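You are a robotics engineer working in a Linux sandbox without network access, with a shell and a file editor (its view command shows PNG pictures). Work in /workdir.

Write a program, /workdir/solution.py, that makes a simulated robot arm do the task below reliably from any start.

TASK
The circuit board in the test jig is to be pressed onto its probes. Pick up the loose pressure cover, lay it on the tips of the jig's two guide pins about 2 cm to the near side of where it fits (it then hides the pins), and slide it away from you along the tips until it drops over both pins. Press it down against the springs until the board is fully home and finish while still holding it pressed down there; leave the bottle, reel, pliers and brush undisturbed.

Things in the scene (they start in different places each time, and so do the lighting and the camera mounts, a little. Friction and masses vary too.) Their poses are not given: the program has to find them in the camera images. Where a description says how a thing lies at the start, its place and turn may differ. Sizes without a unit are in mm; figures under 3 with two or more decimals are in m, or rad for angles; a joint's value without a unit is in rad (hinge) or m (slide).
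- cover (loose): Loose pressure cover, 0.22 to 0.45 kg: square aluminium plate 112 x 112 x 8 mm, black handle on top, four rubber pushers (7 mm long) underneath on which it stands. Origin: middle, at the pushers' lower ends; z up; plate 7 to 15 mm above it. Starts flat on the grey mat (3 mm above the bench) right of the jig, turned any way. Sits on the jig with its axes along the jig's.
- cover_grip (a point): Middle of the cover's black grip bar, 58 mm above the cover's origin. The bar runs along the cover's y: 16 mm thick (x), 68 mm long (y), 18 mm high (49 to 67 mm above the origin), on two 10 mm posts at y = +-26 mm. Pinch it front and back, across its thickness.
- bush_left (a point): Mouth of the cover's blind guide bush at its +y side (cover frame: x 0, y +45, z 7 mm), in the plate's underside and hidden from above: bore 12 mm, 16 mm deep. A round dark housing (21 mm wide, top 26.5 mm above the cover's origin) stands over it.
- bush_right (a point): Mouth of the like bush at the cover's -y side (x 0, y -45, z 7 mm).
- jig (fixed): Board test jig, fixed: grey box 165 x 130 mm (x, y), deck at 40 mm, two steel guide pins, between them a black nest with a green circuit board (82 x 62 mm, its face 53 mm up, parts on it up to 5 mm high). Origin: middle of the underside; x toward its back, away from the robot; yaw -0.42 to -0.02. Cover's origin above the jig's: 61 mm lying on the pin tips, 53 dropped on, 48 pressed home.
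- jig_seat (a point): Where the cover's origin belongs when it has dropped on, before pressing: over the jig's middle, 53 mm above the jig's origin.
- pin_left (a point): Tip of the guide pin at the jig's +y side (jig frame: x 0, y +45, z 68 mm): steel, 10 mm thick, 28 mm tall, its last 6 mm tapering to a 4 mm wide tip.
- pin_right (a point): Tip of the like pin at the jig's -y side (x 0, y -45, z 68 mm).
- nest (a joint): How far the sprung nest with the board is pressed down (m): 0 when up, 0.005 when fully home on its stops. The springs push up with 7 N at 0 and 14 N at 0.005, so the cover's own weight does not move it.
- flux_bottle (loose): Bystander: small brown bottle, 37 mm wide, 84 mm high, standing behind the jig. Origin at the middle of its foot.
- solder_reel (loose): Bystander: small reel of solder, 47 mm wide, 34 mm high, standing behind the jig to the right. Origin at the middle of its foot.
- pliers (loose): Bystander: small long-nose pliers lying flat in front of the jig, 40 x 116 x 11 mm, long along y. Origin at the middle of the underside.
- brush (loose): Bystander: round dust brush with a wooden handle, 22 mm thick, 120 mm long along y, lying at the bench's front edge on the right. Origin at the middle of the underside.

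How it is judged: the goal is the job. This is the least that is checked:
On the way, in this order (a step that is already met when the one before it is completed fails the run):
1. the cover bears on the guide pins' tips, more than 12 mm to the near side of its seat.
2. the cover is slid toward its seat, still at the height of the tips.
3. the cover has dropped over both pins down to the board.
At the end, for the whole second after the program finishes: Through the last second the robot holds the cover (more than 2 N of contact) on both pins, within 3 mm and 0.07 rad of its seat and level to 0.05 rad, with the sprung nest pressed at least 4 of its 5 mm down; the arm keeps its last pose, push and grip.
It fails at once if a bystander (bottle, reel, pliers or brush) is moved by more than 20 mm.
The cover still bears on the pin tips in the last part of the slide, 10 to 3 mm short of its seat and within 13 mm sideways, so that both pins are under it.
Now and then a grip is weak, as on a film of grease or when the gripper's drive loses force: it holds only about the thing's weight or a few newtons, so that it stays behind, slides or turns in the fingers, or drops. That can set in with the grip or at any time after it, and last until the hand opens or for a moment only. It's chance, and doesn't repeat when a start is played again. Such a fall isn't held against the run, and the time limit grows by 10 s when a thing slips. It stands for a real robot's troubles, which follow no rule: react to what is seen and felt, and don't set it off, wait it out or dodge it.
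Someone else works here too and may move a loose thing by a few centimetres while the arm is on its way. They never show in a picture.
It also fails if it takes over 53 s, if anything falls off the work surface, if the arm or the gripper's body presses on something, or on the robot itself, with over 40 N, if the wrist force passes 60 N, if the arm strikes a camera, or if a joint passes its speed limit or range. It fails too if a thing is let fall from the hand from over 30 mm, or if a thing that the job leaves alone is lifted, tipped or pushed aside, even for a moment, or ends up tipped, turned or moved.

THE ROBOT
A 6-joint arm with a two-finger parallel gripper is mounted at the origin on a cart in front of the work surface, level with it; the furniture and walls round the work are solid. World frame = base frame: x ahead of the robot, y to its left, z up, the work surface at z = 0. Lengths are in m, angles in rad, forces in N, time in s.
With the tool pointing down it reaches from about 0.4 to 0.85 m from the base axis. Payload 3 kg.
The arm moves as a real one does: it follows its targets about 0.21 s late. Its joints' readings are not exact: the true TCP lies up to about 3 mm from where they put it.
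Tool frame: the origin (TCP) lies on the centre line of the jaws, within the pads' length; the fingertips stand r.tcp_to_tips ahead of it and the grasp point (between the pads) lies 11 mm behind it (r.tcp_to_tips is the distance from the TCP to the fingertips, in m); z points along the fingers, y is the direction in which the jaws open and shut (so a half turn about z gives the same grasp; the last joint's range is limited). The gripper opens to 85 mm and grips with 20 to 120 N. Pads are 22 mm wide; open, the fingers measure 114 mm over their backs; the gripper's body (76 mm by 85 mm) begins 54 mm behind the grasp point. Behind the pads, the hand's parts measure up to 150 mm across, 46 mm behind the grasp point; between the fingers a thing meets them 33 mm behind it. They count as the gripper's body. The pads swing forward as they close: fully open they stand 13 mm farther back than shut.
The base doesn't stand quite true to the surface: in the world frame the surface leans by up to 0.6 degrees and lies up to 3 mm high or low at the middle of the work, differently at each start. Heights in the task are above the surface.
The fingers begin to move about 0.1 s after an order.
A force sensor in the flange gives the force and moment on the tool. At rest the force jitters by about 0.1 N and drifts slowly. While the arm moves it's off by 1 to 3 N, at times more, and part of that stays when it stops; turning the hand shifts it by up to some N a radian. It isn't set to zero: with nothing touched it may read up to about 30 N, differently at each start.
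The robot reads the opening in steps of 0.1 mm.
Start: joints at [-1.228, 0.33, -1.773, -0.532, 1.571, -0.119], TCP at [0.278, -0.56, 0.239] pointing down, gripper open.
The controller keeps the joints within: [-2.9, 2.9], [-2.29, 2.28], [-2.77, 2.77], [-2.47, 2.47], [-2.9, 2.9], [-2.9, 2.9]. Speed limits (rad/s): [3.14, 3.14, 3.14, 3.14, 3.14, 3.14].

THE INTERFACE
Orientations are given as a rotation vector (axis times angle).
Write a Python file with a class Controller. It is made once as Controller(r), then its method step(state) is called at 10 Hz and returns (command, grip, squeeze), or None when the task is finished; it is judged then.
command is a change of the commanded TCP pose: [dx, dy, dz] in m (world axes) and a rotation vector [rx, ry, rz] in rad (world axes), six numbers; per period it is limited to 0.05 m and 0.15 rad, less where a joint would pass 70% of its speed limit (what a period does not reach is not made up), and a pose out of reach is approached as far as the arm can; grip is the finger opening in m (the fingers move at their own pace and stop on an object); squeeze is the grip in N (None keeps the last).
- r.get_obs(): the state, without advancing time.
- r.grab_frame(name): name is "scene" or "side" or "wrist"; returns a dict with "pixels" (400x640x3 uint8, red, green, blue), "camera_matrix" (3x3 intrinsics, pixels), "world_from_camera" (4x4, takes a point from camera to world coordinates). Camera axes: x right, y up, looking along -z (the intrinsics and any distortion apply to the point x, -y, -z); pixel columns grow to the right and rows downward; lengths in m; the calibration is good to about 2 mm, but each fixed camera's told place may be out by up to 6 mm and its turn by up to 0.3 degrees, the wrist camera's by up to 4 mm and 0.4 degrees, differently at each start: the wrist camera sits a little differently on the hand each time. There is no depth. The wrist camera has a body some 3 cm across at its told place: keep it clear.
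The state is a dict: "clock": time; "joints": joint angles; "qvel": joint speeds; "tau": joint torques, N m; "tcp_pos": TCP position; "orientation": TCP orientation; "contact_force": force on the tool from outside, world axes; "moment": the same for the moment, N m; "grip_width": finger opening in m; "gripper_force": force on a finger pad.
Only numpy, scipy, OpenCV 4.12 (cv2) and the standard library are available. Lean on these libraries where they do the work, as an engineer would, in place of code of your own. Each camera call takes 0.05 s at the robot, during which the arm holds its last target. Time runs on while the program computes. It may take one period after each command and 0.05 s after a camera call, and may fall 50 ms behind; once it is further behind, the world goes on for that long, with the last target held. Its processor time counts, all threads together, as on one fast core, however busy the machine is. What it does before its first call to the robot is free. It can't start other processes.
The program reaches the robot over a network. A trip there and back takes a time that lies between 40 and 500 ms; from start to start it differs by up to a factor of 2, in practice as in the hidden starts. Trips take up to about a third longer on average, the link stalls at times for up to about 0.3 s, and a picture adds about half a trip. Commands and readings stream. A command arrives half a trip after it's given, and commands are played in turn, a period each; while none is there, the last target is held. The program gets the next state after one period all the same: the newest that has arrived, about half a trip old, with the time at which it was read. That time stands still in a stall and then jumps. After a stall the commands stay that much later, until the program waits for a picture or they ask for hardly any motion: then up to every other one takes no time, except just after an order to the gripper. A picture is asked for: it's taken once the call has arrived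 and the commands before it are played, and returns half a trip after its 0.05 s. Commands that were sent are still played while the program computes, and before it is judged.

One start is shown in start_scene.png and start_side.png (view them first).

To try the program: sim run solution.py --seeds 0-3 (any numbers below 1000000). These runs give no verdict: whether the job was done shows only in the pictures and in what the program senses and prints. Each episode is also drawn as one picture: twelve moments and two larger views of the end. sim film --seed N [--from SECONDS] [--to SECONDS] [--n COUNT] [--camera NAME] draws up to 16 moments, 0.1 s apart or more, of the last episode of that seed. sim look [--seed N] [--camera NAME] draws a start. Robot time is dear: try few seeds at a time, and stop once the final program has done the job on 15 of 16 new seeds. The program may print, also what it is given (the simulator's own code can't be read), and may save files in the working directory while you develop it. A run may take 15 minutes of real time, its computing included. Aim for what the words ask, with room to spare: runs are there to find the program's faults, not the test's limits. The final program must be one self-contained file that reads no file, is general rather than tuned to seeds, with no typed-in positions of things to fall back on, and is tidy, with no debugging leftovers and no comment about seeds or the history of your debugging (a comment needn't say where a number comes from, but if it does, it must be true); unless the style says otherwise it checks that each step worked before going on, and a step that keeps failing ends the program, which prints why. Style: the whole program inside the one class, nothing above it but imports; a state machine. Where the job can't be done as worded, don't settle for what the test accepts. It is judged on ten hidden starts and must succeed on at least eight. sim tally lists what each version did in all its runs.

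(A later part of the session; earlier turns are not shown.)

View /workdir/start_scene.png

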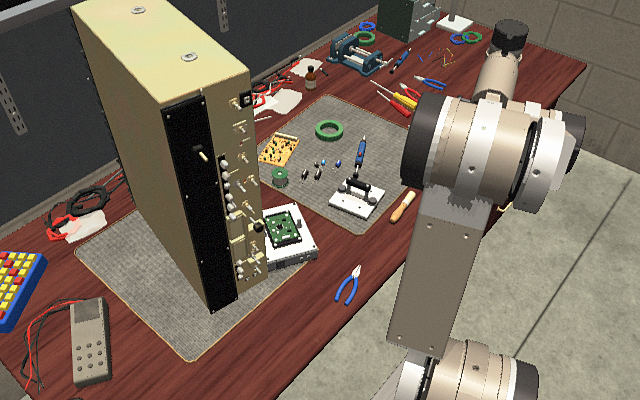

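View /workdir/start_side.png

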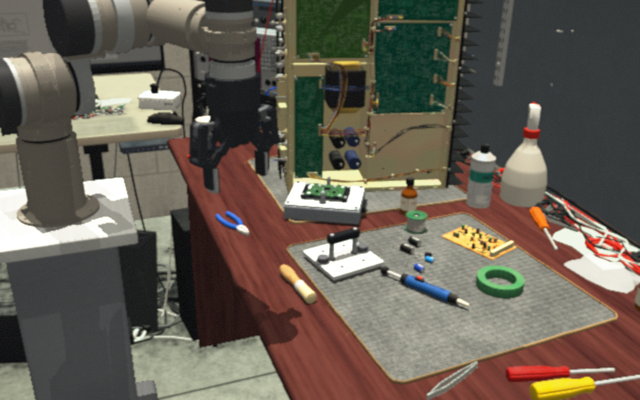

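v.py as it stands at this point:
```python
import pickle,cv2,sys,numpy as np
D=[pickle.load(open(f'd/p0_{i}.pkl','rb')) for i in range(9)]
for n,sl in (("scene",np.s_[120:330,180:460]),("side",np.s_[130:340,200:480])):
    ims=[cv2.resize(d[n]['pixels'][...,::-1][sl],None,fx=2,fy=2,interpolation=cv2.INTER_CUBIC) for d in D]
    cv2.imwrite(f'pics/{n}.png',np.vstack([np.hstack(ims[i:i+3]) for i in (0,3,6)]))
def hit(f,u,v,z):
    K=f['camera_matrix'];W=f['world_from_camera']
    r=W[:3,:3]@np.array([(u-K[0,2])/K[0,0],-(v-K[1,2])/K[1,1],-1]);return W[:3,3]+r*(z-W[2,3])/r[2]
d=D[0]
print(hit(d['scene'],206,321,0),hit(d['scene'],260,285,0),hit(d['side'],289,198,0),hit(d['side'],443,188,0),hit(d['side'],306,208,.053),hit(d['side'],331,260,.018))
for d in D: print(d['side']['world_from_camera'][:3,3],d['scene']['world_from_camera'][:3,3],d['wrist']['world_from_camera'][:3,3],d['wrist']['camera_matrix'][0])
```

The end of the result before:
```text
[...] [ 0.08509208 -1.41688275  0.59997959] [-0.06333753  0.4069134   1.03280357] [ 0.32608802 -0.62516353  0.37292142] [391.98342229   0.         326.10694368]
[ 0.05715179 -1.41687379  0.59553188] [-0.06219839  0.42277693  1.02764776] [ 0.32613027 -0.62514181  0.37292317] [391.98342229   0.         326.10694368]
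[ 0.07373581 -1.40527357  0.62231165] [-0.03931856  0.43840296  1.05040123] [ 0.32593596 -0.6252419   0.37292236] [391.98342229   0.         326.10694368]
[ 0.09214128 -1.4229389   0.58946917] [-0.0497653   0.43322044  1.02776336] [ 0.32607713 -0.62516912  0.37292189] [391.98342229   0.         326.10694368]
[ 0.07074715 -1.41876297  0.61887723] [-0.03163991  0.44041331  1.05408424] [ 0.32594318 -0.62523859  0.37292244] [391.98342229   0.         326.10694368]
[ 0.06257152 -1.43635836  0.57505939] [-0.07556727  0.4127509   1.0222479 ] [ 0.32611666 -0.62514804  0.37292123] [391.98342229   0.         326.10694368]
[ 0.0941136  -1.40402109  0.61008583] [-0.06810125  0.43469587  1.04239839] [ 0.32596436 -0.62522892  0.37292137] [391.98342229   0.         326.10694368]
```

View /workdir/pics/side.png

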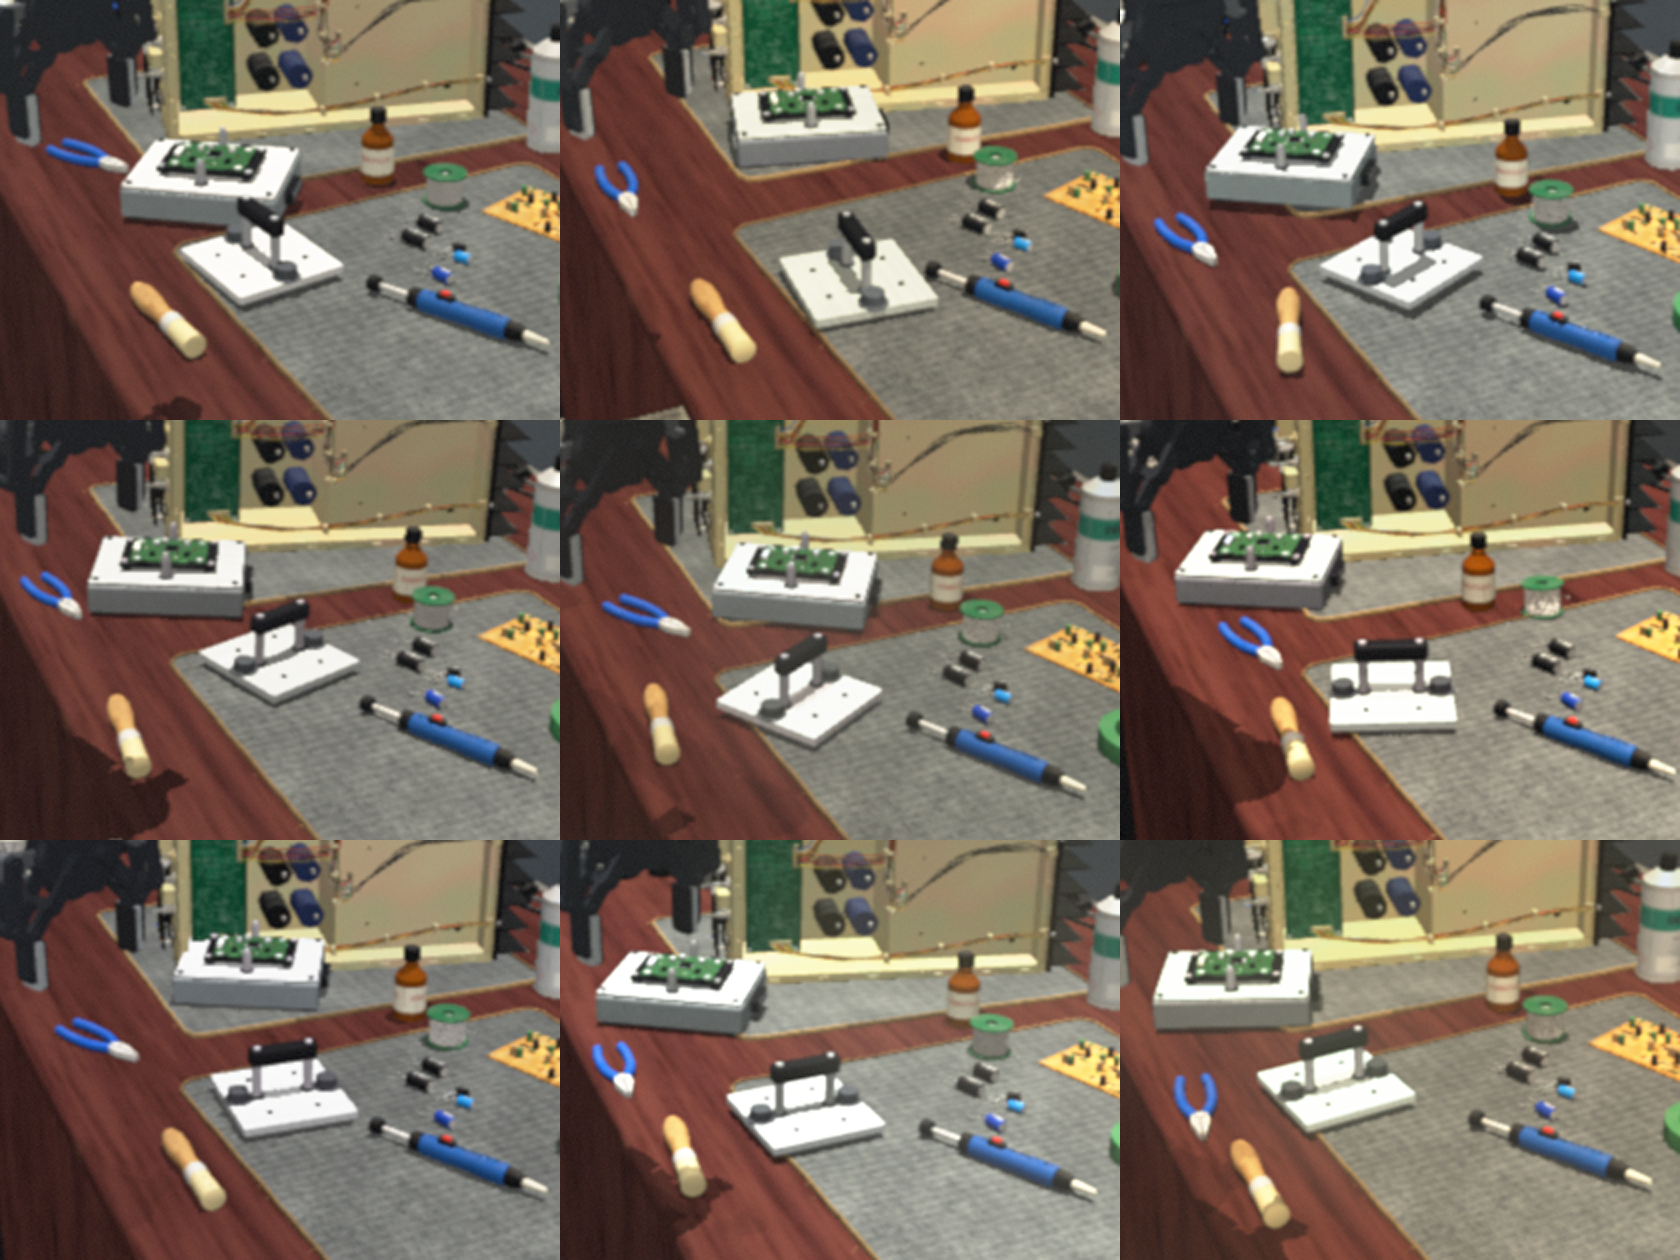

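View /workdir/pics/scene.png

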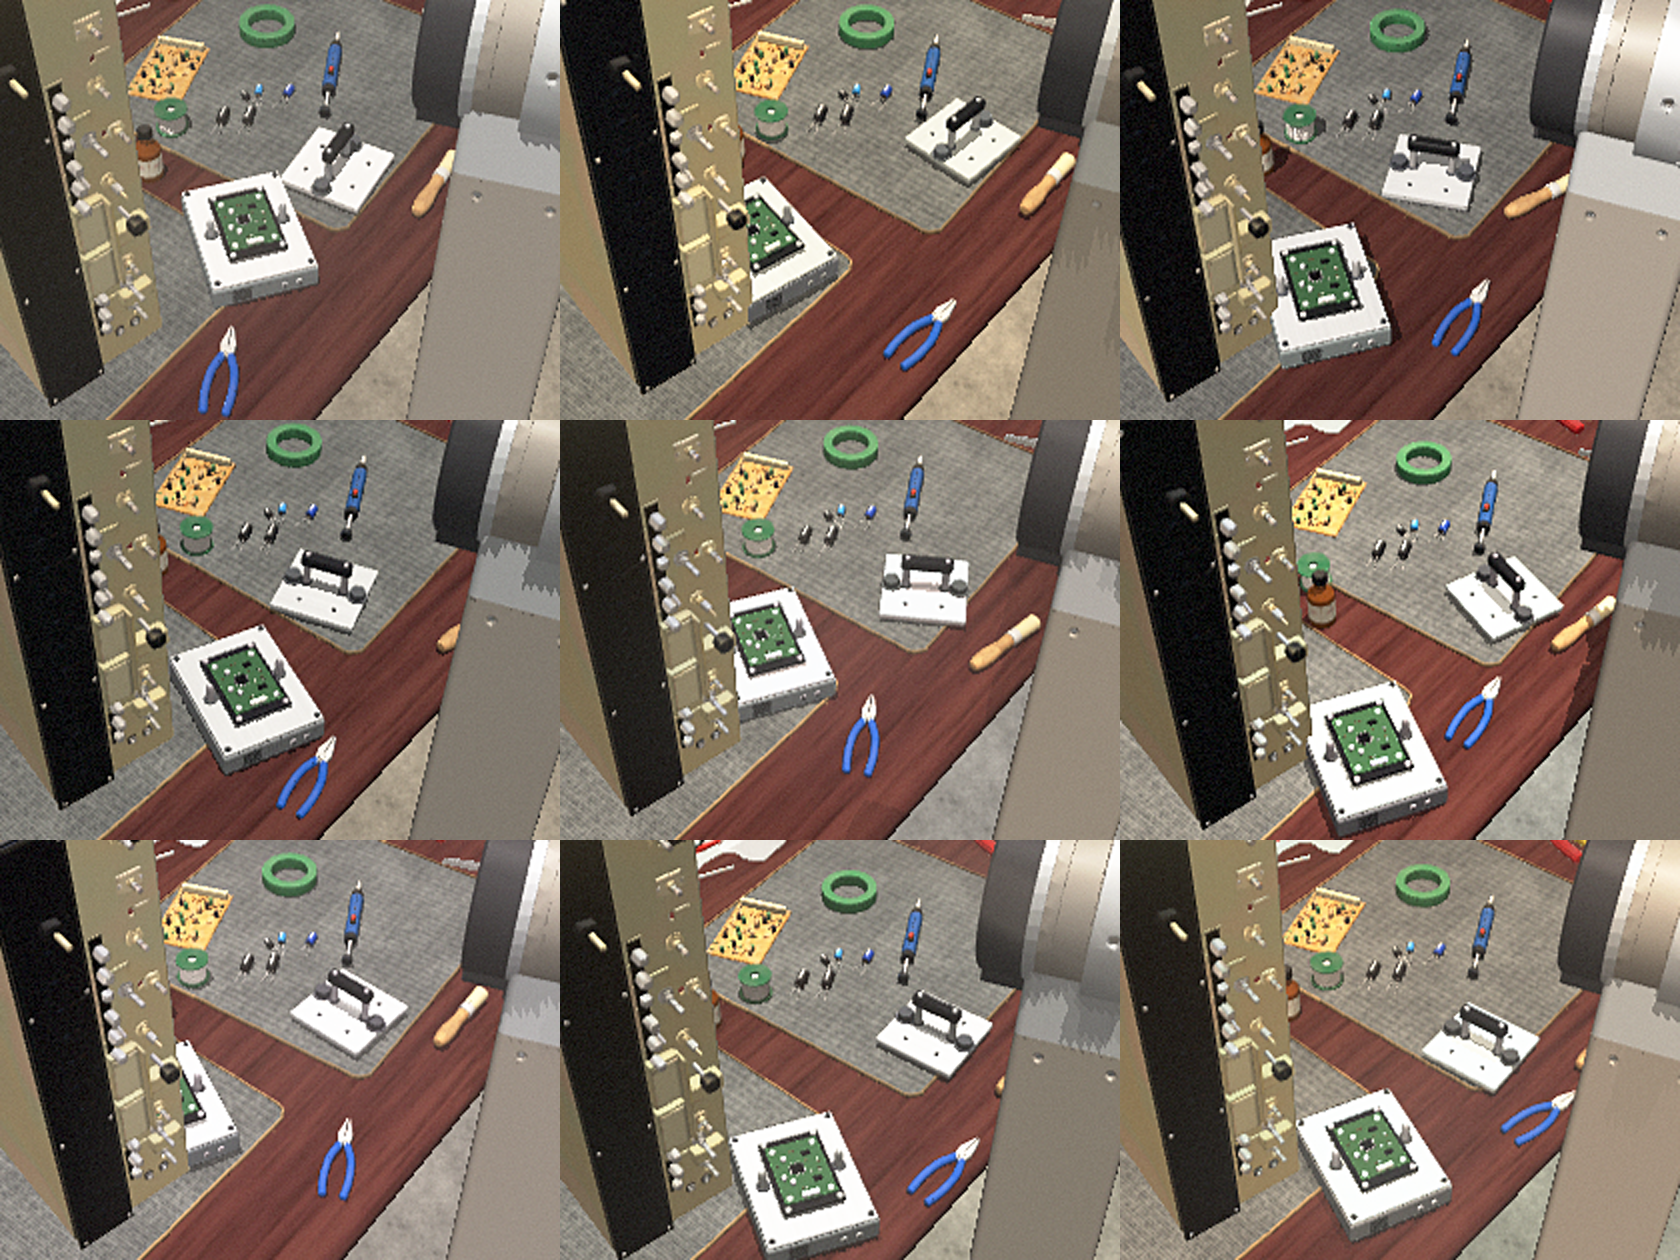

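```bash
cd /workdir; cat > coarse.py <<'E'
import numpy as np, cv2, pickle, time
X0,Y0,RES,NX,NY=0.25,-0.75,0.004,170,200
def plan(f,z):
    K=f['camera_matrix'];C=np.linalg.inv(f['world_from_camera'])
    P=K@np.diag([1,-1,-1])@C[:3]
    H=P@np.array([[RES,0,X0],[0,RES,Y0],[0,0,z],[0,0,1]])
    return cv2.warpPerspective(f['pixels'],H,(NX,NY),flags=cv2.INTER_LINEAR|cv2.WARP_INVERSE_MAP).astype(np.float32)
def box(yaw,hx,hy,cx=0,cy=0,n=30):
    g=np.arange(-n,n+1)*RES;x,y=np.meshgrid(g,g)
    u=np.cos(yaw)*x+np.sin(yaw)*y-cx;v=-np.sin(yaw)*x+np.cos(yaw)*y-cy
    return ((abs(u)<hx)&(abs(v)<hy)).astype(np.float32)
def mean(im,k): return cv2.filter2D(im,-1,k/k.sum(),borderType=cv2.BORDER_CONSTANT)
def white(p): 
    return np.clip((p.min(2)-(p.max(2)-p.min(2))-90)/80,0,1)
def green(p): return np.clip((p[...,1]-np.maximum(p[...,0],p[...,2]))/20,0,1)
def jig(f):
    w=white(plan(f,.04));g=green(plan(f,.053));best=(-9,)
    for yaw in np.arange(-.42,0,.1):
        s=mean(w,box(yaw,.08,.063)-box(yaw,.052,.05))-mean(w,box(yaw,.1,.08)-box(yaw,.085,.068))+mean(g,box(yaw,.04,.03))
        i,j=np.unravel_index(s.argmax(),s.shape);best=max(best,(s[i,j],X0+j*RES,Y0+i*RES,yaw))
    return best
def cover(f,jg):
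    w=white(plan(f,.018));best=(-9,)
    x,y=np.meshgrid(X0+np.arange(NX)*RES,Y0+np.arange(NY)*RES)
    d=1-np.clip(plan(f,.061).max(2)/70,0,1)
    for yaw in np.arange(0,np.pi,np.pi/16):
        s=mean(w,box(yaw,.055,.055))-mean(w,box(yaw,.075,.075)-box(yaw,.06,.06))+mean(d,box(yaw,.008,.034))
        s[np.hypot(x-jg[1],y-jg[2])<.1]=-9
        i,j=np.unravel_index(s.argmax(),s.shape);best=max(best,(s[i,j],X0+j*RES,Y0+i*RES,yaw))
    return best
if __name__=='__main__':
  np.set_printoptions(precision=3,suppress=True)
  ims=[]
  for i in range(9):
    d=pickle.load(open(f'd/p0_{i}.pkl','rb'));t=time.time();j=jig(d['side'])
    print(np.array(j),np.array(cover(d['side'],j)),np.array(cover(d['scene'],j)),time.time()-t)
    ims.append(plan(d['side'],.018)[...,::-1])
  cv2.imwrite('pics/a.png',cv2.resize(np.vstack([np.hstack(ims[i:i+4]) for i in (0,4)]),None,fx=2,fy=2))
E
python3 coarse.py
```

```text
[ 1.375  0.498 -0.242 -0.42 ] [ 1.135  0.478 -0.422  0.   ] [ 0.667  0.47  -0.41   0.196] 0.43697404861450195
[ 1.528  0.566 -0.178 -0.32 ] [ 1.094  0.482 -0.502  0.   ] [ 1.119  0.486 -0.478  0.   ] 0.3356492519378662
[ 1.461  0.494 -0.134 -0.42 ] [ 1.139  0.518 -0.394  1.963] [ 0.955  0.506 -0.378  1.963] 0.3294386863708496
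[ 1.562  0.466 -0.202 -0.42 ] [ 1.219  0.51  -0.406  1.963] [ 1.01   0.514 -0.386  1.963] 0.3135533332824707
[ 1.441  0.562 -0.198 -0.42 ] [ 0.844  0.47  -0.426  2.16 ] [ 0.684  0.474 -0.422  2.16 ] 0.30363965034484863
[ 1.5    0.442 -0.106 -0.42 ] [ 1.193  0.47  -0.438  1.178] [ 1.046  0.478 -0.43   1.178] 0.33211565017700195
[ 1.471  0.586 -0.122 -0.42 ] [ 1.177  0.506 -0.406  1.571] [ 0.798  0.742 -0.15   0.982] 0.3183596134185791
[ 1.415  0.426 -0.126 -0.42 ] [ 0.805  0.454 -0.434  1.767] [ 0.709  0.45  -0.426  1.571] 0.3185558319091797
[ 1.624  0.438 -0.162 -0.42 ] [ 0.752  0.462 -0.402  1.767] [ 0.739  0.47  -0.39   1.767] 0.34072351455688477
[ WARN:0@3.087] global loadsave.cpp:1063 imwrite_ Unsupported depth image for selected encoder is fallbacked to CV_8U.
```

```bash
cd /workdir; cat > p1.py <<'E'
import numpy as np, cv2, pickle, time, os
from scipy.spatial.transform import Rotation as R
E
sed -n '2,/^if __name__/p' coarse.py | head -n -1 >> p1.py; cat >> p1.py <<'E'
def down(yaw): return R.from_euler('z',yaw)*R.from_matrix([[0,-1,0],[-1,0,0],[0,0,-1]])
class Controller:
    def __init__(s,r):
        s.r=r; s.g=None; s.grip=.085; s.fr=[]; s.log=[]
    def step(s,st):
        s.st=st
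        if s.g is None:
            s.p=st['tcp_pos'].copy(); s.R=R.from_rotvec(st['orientation']); s.g=s.run()
        s.log.append((st,s.p.copy(),s.R.as_rotvec()))
        try: c=next(s.g)
        except StopIteration:
            pickle.dump((s.fr,s.log),open('d/p1_%d.pkl'%len([a for a in os.listdir('d') if a.startswith('p1')]),'wb')); return None
        return c,s.grip,60
    def to(s,p,Q):
        d=np.r_[p-s.p,(Q*s.R.inv()).as_rotvec()]; s.p=np.array(p);s.R=Q;return d
    def move(s,p,Q,v=.25):
        p=np.array(p);p0=s.p.copy();Q0=s.R;w=(Q*Q0.inv()).as_rotvec()
        n=int(max(np.linalg.norm(p-p0)/v,np.linalg.norm(w)/.8)*15)+2
        for i in range(1,n+1):
            a=.5-.5*np.cos(np.pi*i/n)
            yield s.to(p0+a*(p-p0),R.from_rotvec(a*w)*Q0)
    def wait(s,n):
        for i in range(n): yield np.zeros(6)
    def shot(s,n):
        yield from s.wait(6)
        f=s.r.grab_frame('wrist');f['st']=s.r.get_obs();f['name']=n;s.fr.append(f)
        print(n,f['st']['clock'],f['st']['tcp_pos']-s.p,f['st']['joints'],f['st']['contact_force'])
    def run(s):
        np.set_printoptions(precision=4,suppress=True)
        f=s.r.grab_frame('side');j=jig(f);c=cover(f,j);print(j,c)
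        yield from s.wait(1)
        yield from s.move([j[1],j[2]-.05,.2],down(-.22))
        yield from s.shot('jig')
        yield from s.move([j[1],j[2]-.04,.14],down(-.22))
        yield from s.shot('jig2')
        yaw=(c[3]+.22+np.pi/2)%np.pi-np.pi/2-.22
        yield from s.move([c[1],c[2],.2],down(-.22))
        yield from s.shot('cov')
        yield from s.move([c[1],c[2],.12],down(yaw))
        yield from s.shot('cov2')
E
sim run p1.py --seeds 5-6; cat > v.py <<'E'
import pickle,cv2,sys,numpy as np
ims=[]
for i in (0,1):
    fr,log=pickle.load(open(f'd/p1_{i}.pkl','rb'))
    ims+=[f['pixels'][...,::-1] for f in fr]
cv2.imwrite('pics/a.png',np.vstack([np.hstack(ims[i:i+2]) for i in (0,2,4,6)]))
E
python3 v.py
```

View /workdir/pics/a.png

```text
seed 5: ran (12.67 s, 0.06 s of it while the program computed)
  peaks (forces smoothed over 0.04 s; joint_speed as a share of its limit): {'wrist_N': 0.93, 'joint_speed': 0.26}
  printed:
    (np.float32(1.4979272), np.float64(0.442), np.float64(-0.10599999999999998), np.float64(-0.42)) (np.float32(1.1903734), np.float64(0.47), np.float64(-0.438), np.float64(1.1780972450961724))
    jig 3.85 [ 0.0002 -0.0001  0.0007] [-0.4982  0.0099 -2.3252 -0.7649  1.5708  1.2926] [  4.1675 -12.716   -2.4569]
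    jig2 5.1 [ 0.     -0.0003  0.0007] [-0.479   0.1894 -2.421  -1.0399  1.5695  1.3119] [  4.5676 -11.7948  -2.2851]
    cov 7.7417 [ 0.     -0.0002  0.0006] [-0.8657  0.4316 -1.767  -0.6284  1.5695  0.9251] [  4.1626 -11.6862  -2.6678]
    cov2 11.3417 [-0.0003 -0.0006  0.0006] [-0.8669  0.5853 -1.8423 -0.858   1.5709 -0.4735] [  1.0816 -13.4837  -2.1688]
seed 6: ran (12.52 s)
  peaks (forces smoothed over 0.04 s; joint_speed as a share of its limit): {'wrist_N': 1.21, 'joint_speed': 0.25}
  printed:
    (np.float32(1.4736123), np.float64(0.5860000000000001), np.float64(-0.122), np.float64(-0.42)) (np.float32(1.1748662), np.float64(0.506), np.float64(-0.40599999999999997), np.float64(1.5707963267948966))
    jig 4.0833 [ 0.0002 -0.0001  0.0007] [-0.4071  0.3588 -1.8797 -0.6681  1.57    1.3836] [-3.6503 11.3481  1.4625]
    jig2 5.3 [ 0.0003 -0.0003  0.0008] [-0.3918  0.4747 -1.9522 -0.8563  1.5695  1.3989] [-3.3397 11.4684  1.7057]
    cov 7.7333 [ 0.0001 -0.0002  0.0006] [-0.7904  0.4461 -1.7435 -0.6194  1.5695  1.0002] [-3.0383 11.7145  1.9027]
    cov2 11.1917 [ 0.0002 -0.0002  0.0006] [-0.7904  0.5972 -1.8165 -0.8421  1.5695  2.3508] [-4.6855  5.8633  1.8051]
seed 5 drawn, picture: /workdir/pics/film_11_5.png
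seed 6 drawn, picture: /workdir/pics/film_11_6.png
2 run
```

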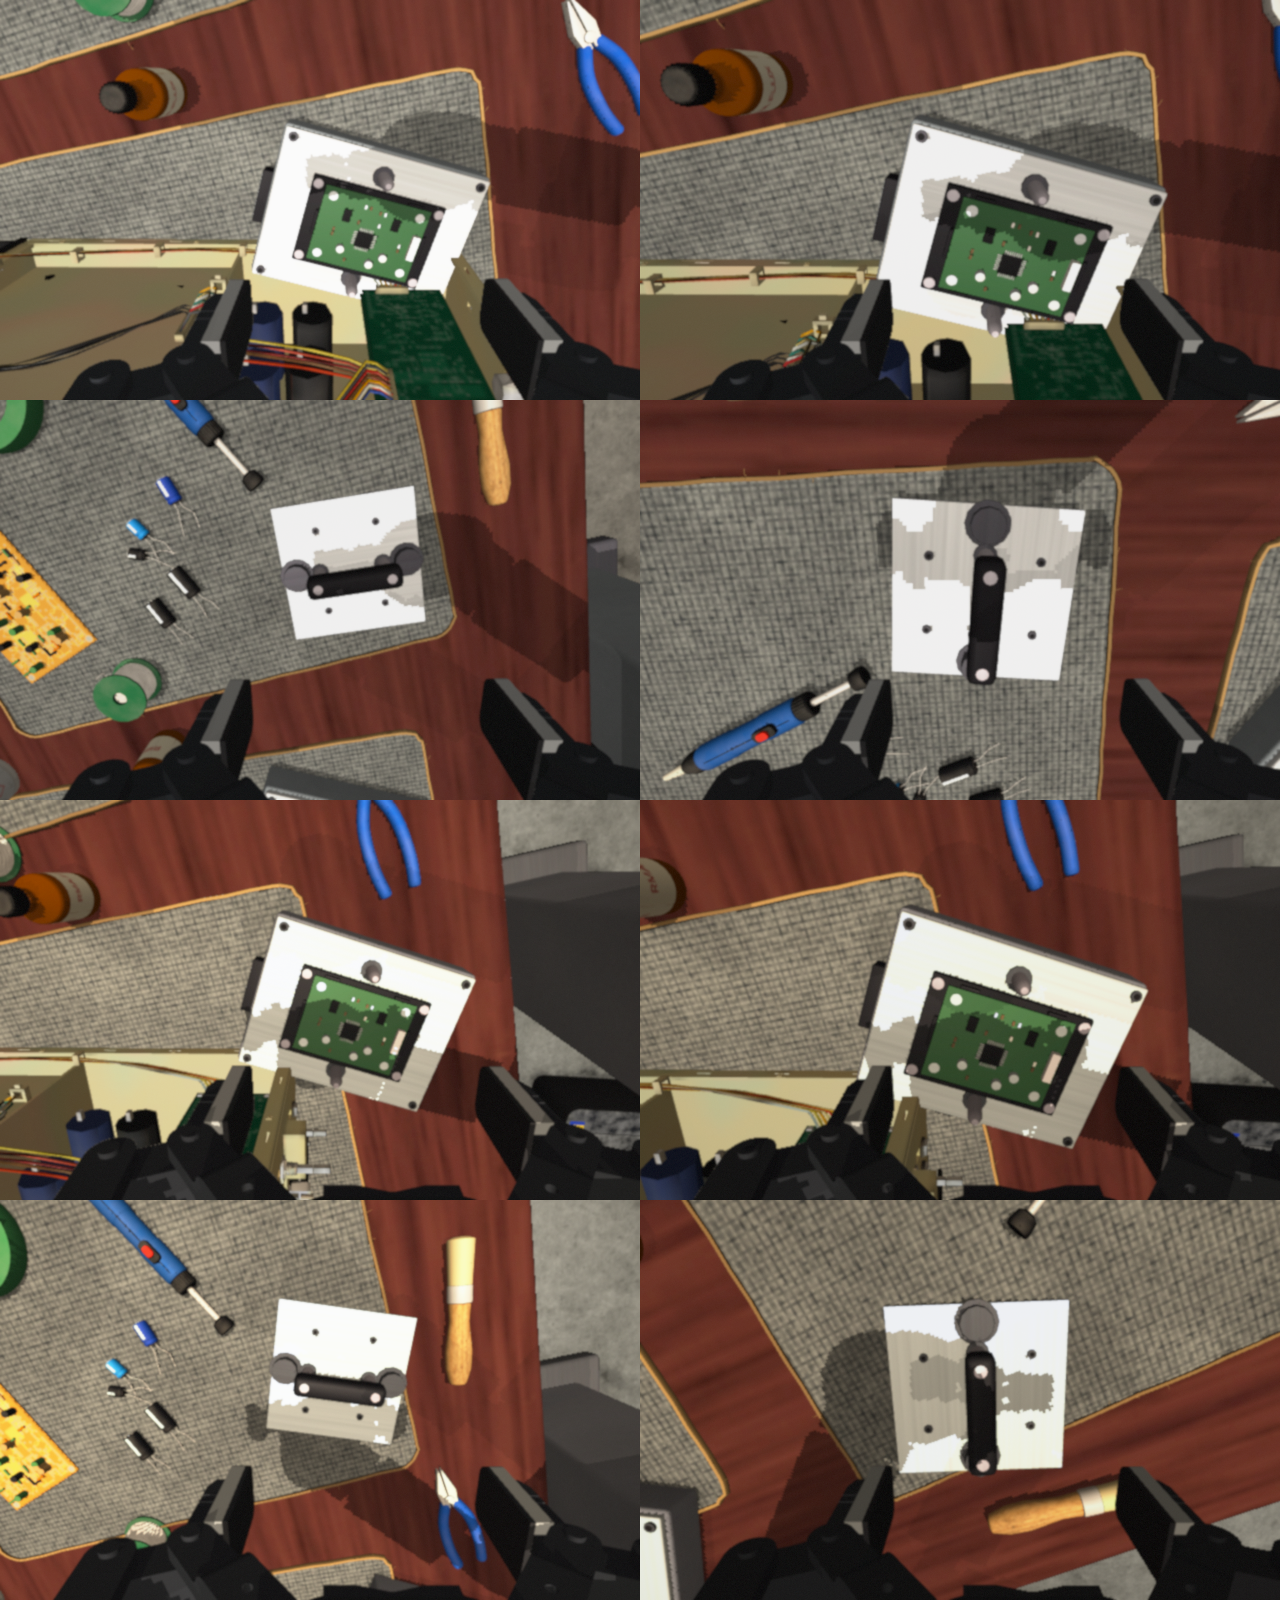

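```bash
cd /workdir; cat > v.py <<'E'
import pickle,cv2,sys,numpy as np
F=[pickle.load(open(f'd/p1_{i}.pkl','rb'))[0] for i in (0,1)]
def cr(f,x,y): return cv2.resize(f['pixels'][y:y+260,x:x+330,::-1],None,fx=2.8,fy=2.8,interpolation=cv2.INTER_CUBIC)
cv2.imwrite('pics/a.png',np.vstack([np.hstack([cr(F[0][1],210,100),cr(F[1][1],200,95)]),np.hstack([cr(F[0][3],180,60),cr(F[1][3],180,60)])]))
def hit(f,u,v,z):
    K=f['camera_matrix'];W=f['world_from_camera']
    r=W[:3,:3]@np.array([(u-K[0,2])/K[0,0],-(v-K[1,2])/K[1,1],-1]);return W[:3,3]+r*(z-W[2,3])/r[2]
P=np.array([hit(F[1][1],u,v,.04) for u,v in [(269,124),(496,196),(427,341)]]);print(P,np.diff(P,axis=0))
print(F[1][1]['world_from_camera'],F[1][1]['st'])
E
python3 v.py
```

View /workdir/pics/a.png

```text
[[ 0.47696861 -0.20622104  0.04      ]
 [ 0.34942152 -0.1319569   0.04      ]
 [ 0.4068853  -0.0334992   0.04      ]] [[-0.12754709  0.07426414  0.        ]
 [ 0.05746378  0.0984577   0.        ]]
[[-9.76058468e-01 -2.06719654e-01 -6.76524309e-02  4.37614054e-01]
 [ 2.17508314e-01 -9.27629261e-01 -3.03634795e-01 -2.27139540e-01]
 [ 1.09051866e-05 -3.11080279e-01  9.50383638e-01  2.75100721e-01]
 [ 0.00000000e+00  0.00000000e+00  0.00000000e+00  1.00000000e+00]] {'clock': 5.1, 'joints': array([-0.47898925,  0.18944299, -2.42096515, -1.03989791,  1.56951152,
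        1.31189815]), 'qvel': array([ 0.00011842,  0.00113156, -0.00073806, -0.00090437, -0.00024741,
        0.00030212]), 'tau': array([ 15.27421594,   3.18161638,   0.47583983, -13.28408522,
        -1.34802354,   1.28260682]), 'tcp_pos': array([ 0.44204377, -0.14628407,  0.14065446]), 'orientation': array([ 1.96337498e+00, -2.45114406e+00,  1.22697432e-03]), 'contact_force': array([  4.56763822, -11.79479123,  -2.28506387]), 'moment': array([-0.77760523, -0.19406167, -0.5212637 ]), 'gripper_force': 0.0, 'grip_width': 0.085008}
```

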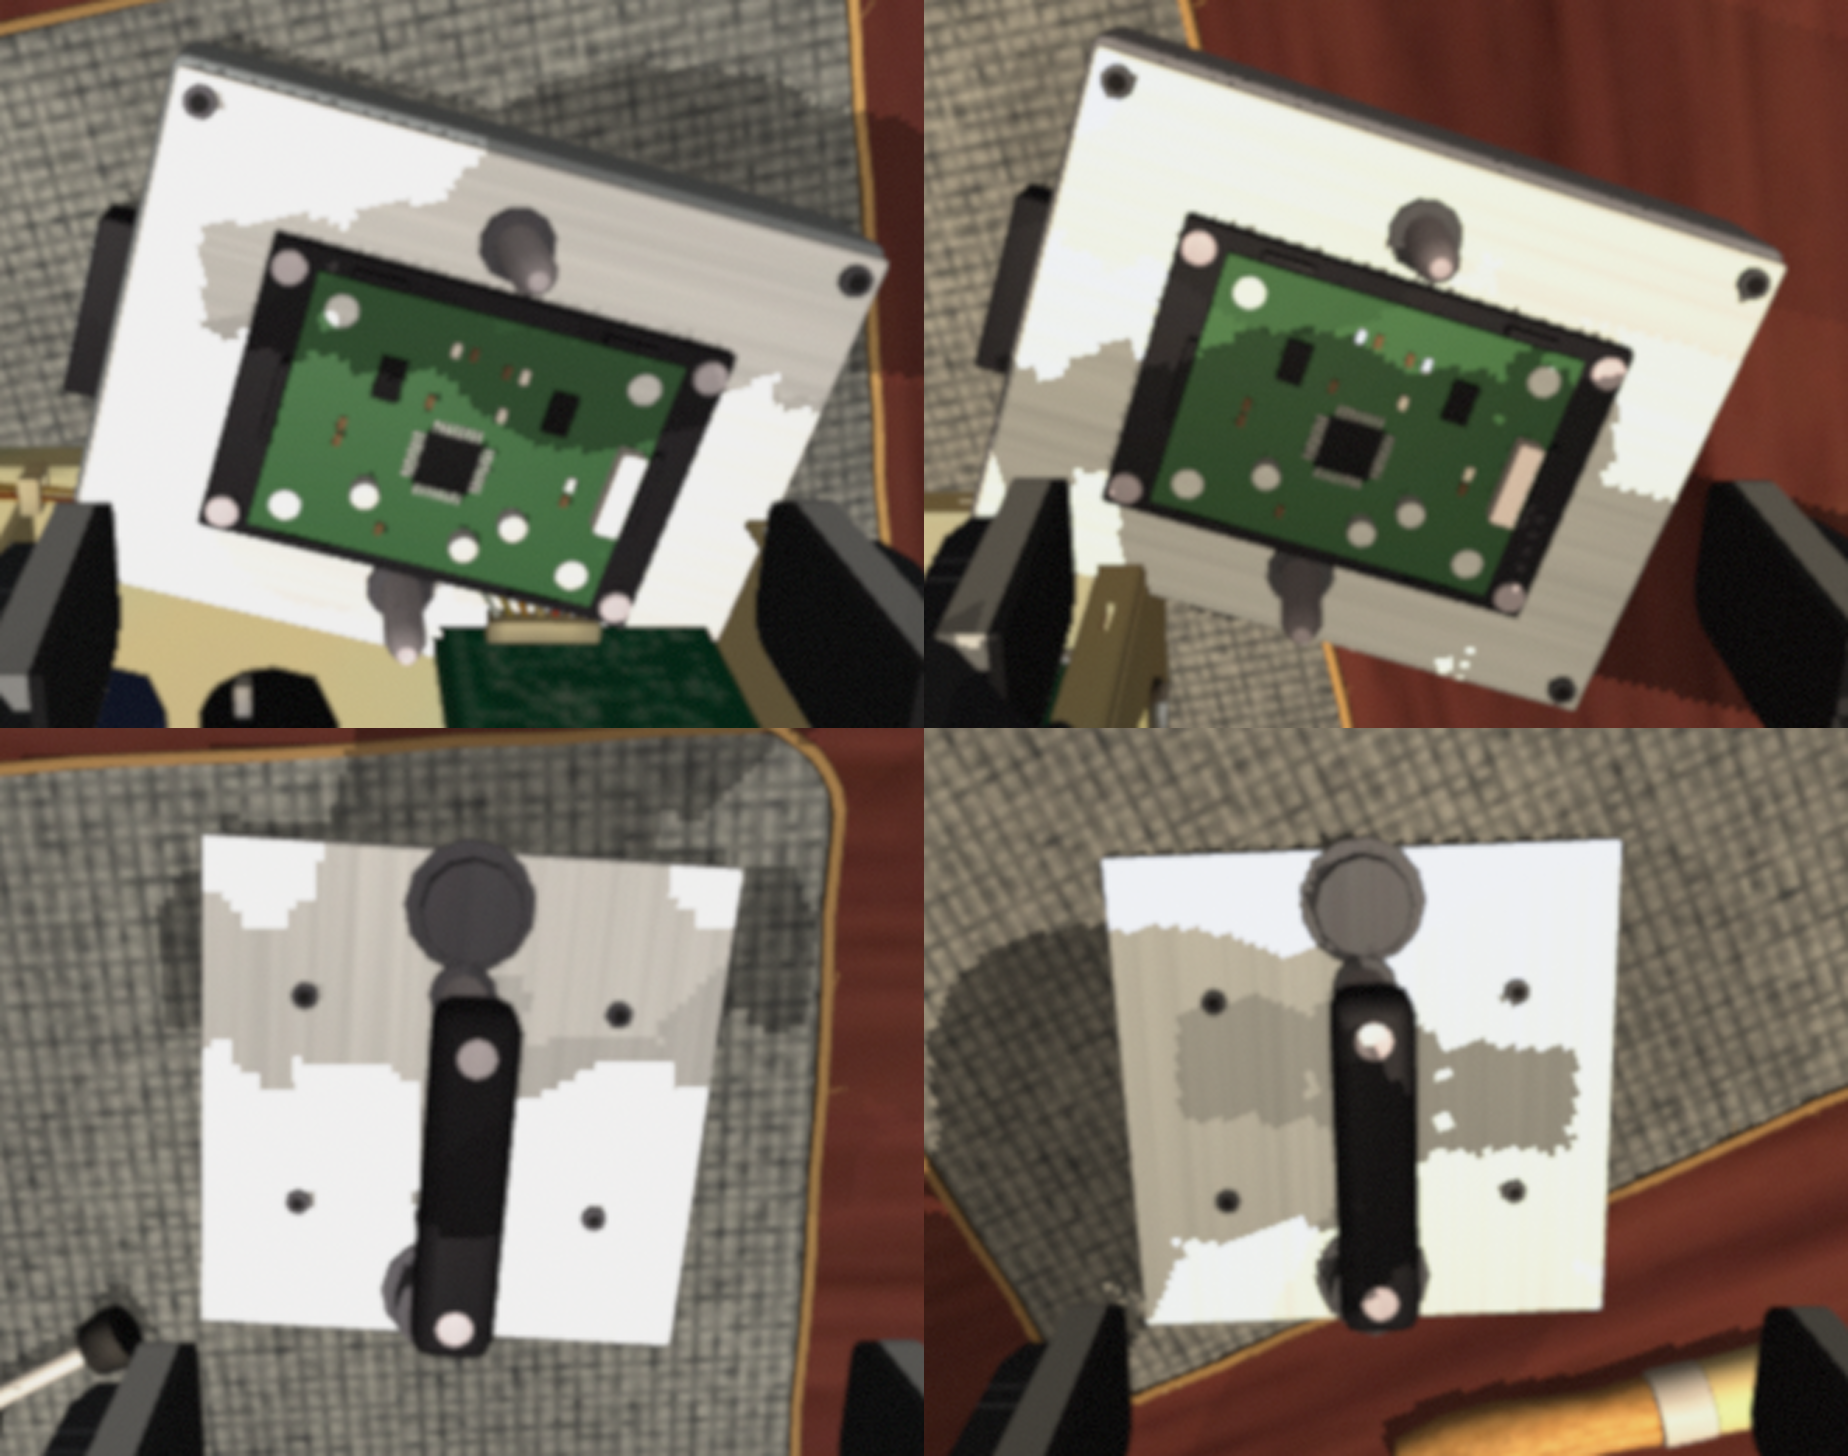

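```bash
cd /workdir; cat > meas.py <<'E'
import pickle,cv2,sys,numpy as np
from scipy.optimize import least_squares
from scipy.spatial.transform import Rotation as R
np.set_printoptions(precision=2,suppress=True)
F=[pickle.load(open(f'd/p1_{i}.pkl','rb'))[0] for i in (0,1)]
def rect(f,T,z,h=.1,res=.00025):
    K=f['camera_matrix'];P=K@np.diag([1,-1,-1])@(np.linalg.inv(f['world_from_camera'])@T)[:3]
    H=P@np.array([[res,0,-h],[0,-res,h],[0,0,z],[0,0,1]]);n=int(2*h/res)
    im=cv2.warpPerspective(f['pixels'],H,(n,n),flags=cv2.INTER_CUBIC|cv2.WARP_INVERSE_MAP)[...,::-1].copy()
    for k in range(0,n,40): 
        im[k,::4]=(0,0,255);im[::4,k]=(0,0,255)
    return im
def proj(f,X):
    c=(np.linalg.inv(f['world_from_camera'])@np.c_[X,np.ones(len(X))].T)[:3]
    u=f['camera_matrix']@(c*[[1],[-1],[-1]]);return (u[:2]/u[2]).T
def hit(f,T,uv,z):
    K=f['camera_matrix'];W=np.linalg.inv(T)@f['world_from_camera'];o=[]
    for u,v in uv:
        r=W[:3,:3]@np.array([(u-K[0,2])/K[0,0],-(v-K[1,2])/K[1,1],-1]);o.append(W[:3,3]+r*(z-W[2,3])/r[2])
    return np.array(o)*1000
def TT(x):
    T=np.eye(4);T[:3,:3]=R.from_euler('z',x[3]).as_matrix();T[:3,3]=x[:3];return T
def fit(f,X,uv,x0):
    r=least_squares(lambda x:(proj(f,X@TT(x)[:3,:3].T+x[:3])-uv).ravel(),x0);print('fit',r.x*1000,r.fun);return TT(r.x)
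z=lambda p,x,y,ox=0,oy=0:(np.array(p,float)-[ox,oy]+.5)/2.8-.5+[x,y]
f=F[0][3];T=fit(f,np.array([[1,-1,0],[-1,-1,0],[-1,1,0],[1,1,0]])*.056+[0,0,.015],z([(202,835),(743,870),(670,1345),(201,1319)],180,60,0,728),[.5,-.4,0,1.5])
print(hit(f,T,z([(305,995),(619,1015),(594,1218),(298,1201)],180,60,0,728),.0155),hit(f,T,z([(477,1059),(454,1329)],180,60,0,728),.0675))
a=rect(f,T,.015)
f=F[1][3];T=fit(f,np.array([[1,-1,0],[-1,-1,0],[-1,1,0],[1,1,0]])*.056+[0,0,.015],z([(1102,858),(1622,839),(1602,1309),(1146,1323)],180,60,924,728),[.5,-.4,0,1.5])
print(hit(f,T,z([(1213,1001),(1517,991),(1513,1190),(1228,1200)],180,60,924,728),.0155),hit(f,T,z([(1374,1041),(1380,1305)],180,60,924,728),.0675))
b=rect(f,T,.067)
f=F[1][1];T=fit(f,np.array([[.041,-.031,.053],[-.041,-.031,.053],[-.041,.031,.053],[.041,.031,.053],[0,-.045,.068],[0,.045,.068]]),z([(1229,251),(1585,359),(1489,597),(1149,501),(1440,267),(1301,634)],200,95,924),[.44,-.12,0,-.5])
print(hit(f,T,z([(1116,81),(1754,284),(1561,690),(1096,45),(1787,266),(1577,710)],200,95,924),.040),hit(f,T,z([(1198,247),(1608,373),(1509,597),(1125,489)],200,95,924),.053),hit(f,T,z([(1249,292),(1544,382),(1467,564),(1187,484)],200,95,924),.053))
cv2.imwrite('pics/a.png',np.vstack([np.hstack([a,b]),np.hstack([rect(f,T,.04),rect(f,T,.053)])]))
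E
python3 meas.py
```

View /workdir/pics/a.png

```text
fit [  499.43  -409.78     6.53 -1631.7 ] [ 0.36 -0.16 -0.28 -0.35 -0.23  0.29  0.13  0.29]
[[ 33.89 -23.9   15.5 ]
 [-34.06 -23.73  15.5 ]
 [-34.08  23.91  15.5 ]
 [ 33.95  23.93  15.5 ]] [[ -0.09 -25.49  67.5 ]
 [ -0.02  26.13  67.5 ]]
fit [ 477.93 -436.19   -2.2  1212.84] [-0.32 -0.01  0.28  0.12 -0.25 -0.1   0.29 -0.02]
[[ 34.04 -24.08  15.5 ]
 [-33.85 -23.98  15.5 ]
 [-33.72  23.67  15.5 ]
 [ 33.79  23.87  15.5 ]] [[ -0.2  -26.52  67.5 ]
 [ -0.13  25.65  67.5 ]]
fit [ 441.87 -120.59   -1.85 -523.69] [-0.71  0.15  0.44  0.24 -1.29 -1.1   0.15 -0.09  0.64 -0.09  0.65  0.82]
[[ 73.89 -56.4   40.  ]
 [-75.44 -55.73  40.  ]
 [-74.97  59.17  40.  ]
 [ 79.85 -62.4   40.  ]
 [-80.71 -61.83  40.  ]
 [-81.25  63.67  40.  ]] [[ 47.13 -30.09  53.  ]
 [-46.76 -29.52  53.  ]
 [-46.61  30.12  53.  ]
 [ 47.1   29.77  53.  ]] [[ 33.92 -23.76  53.  ]
 [-34.14 -23.32  53.  ]
 [-34.04  24.74  53.  ]
 [ 33.98  24.32  53.  ]]
```

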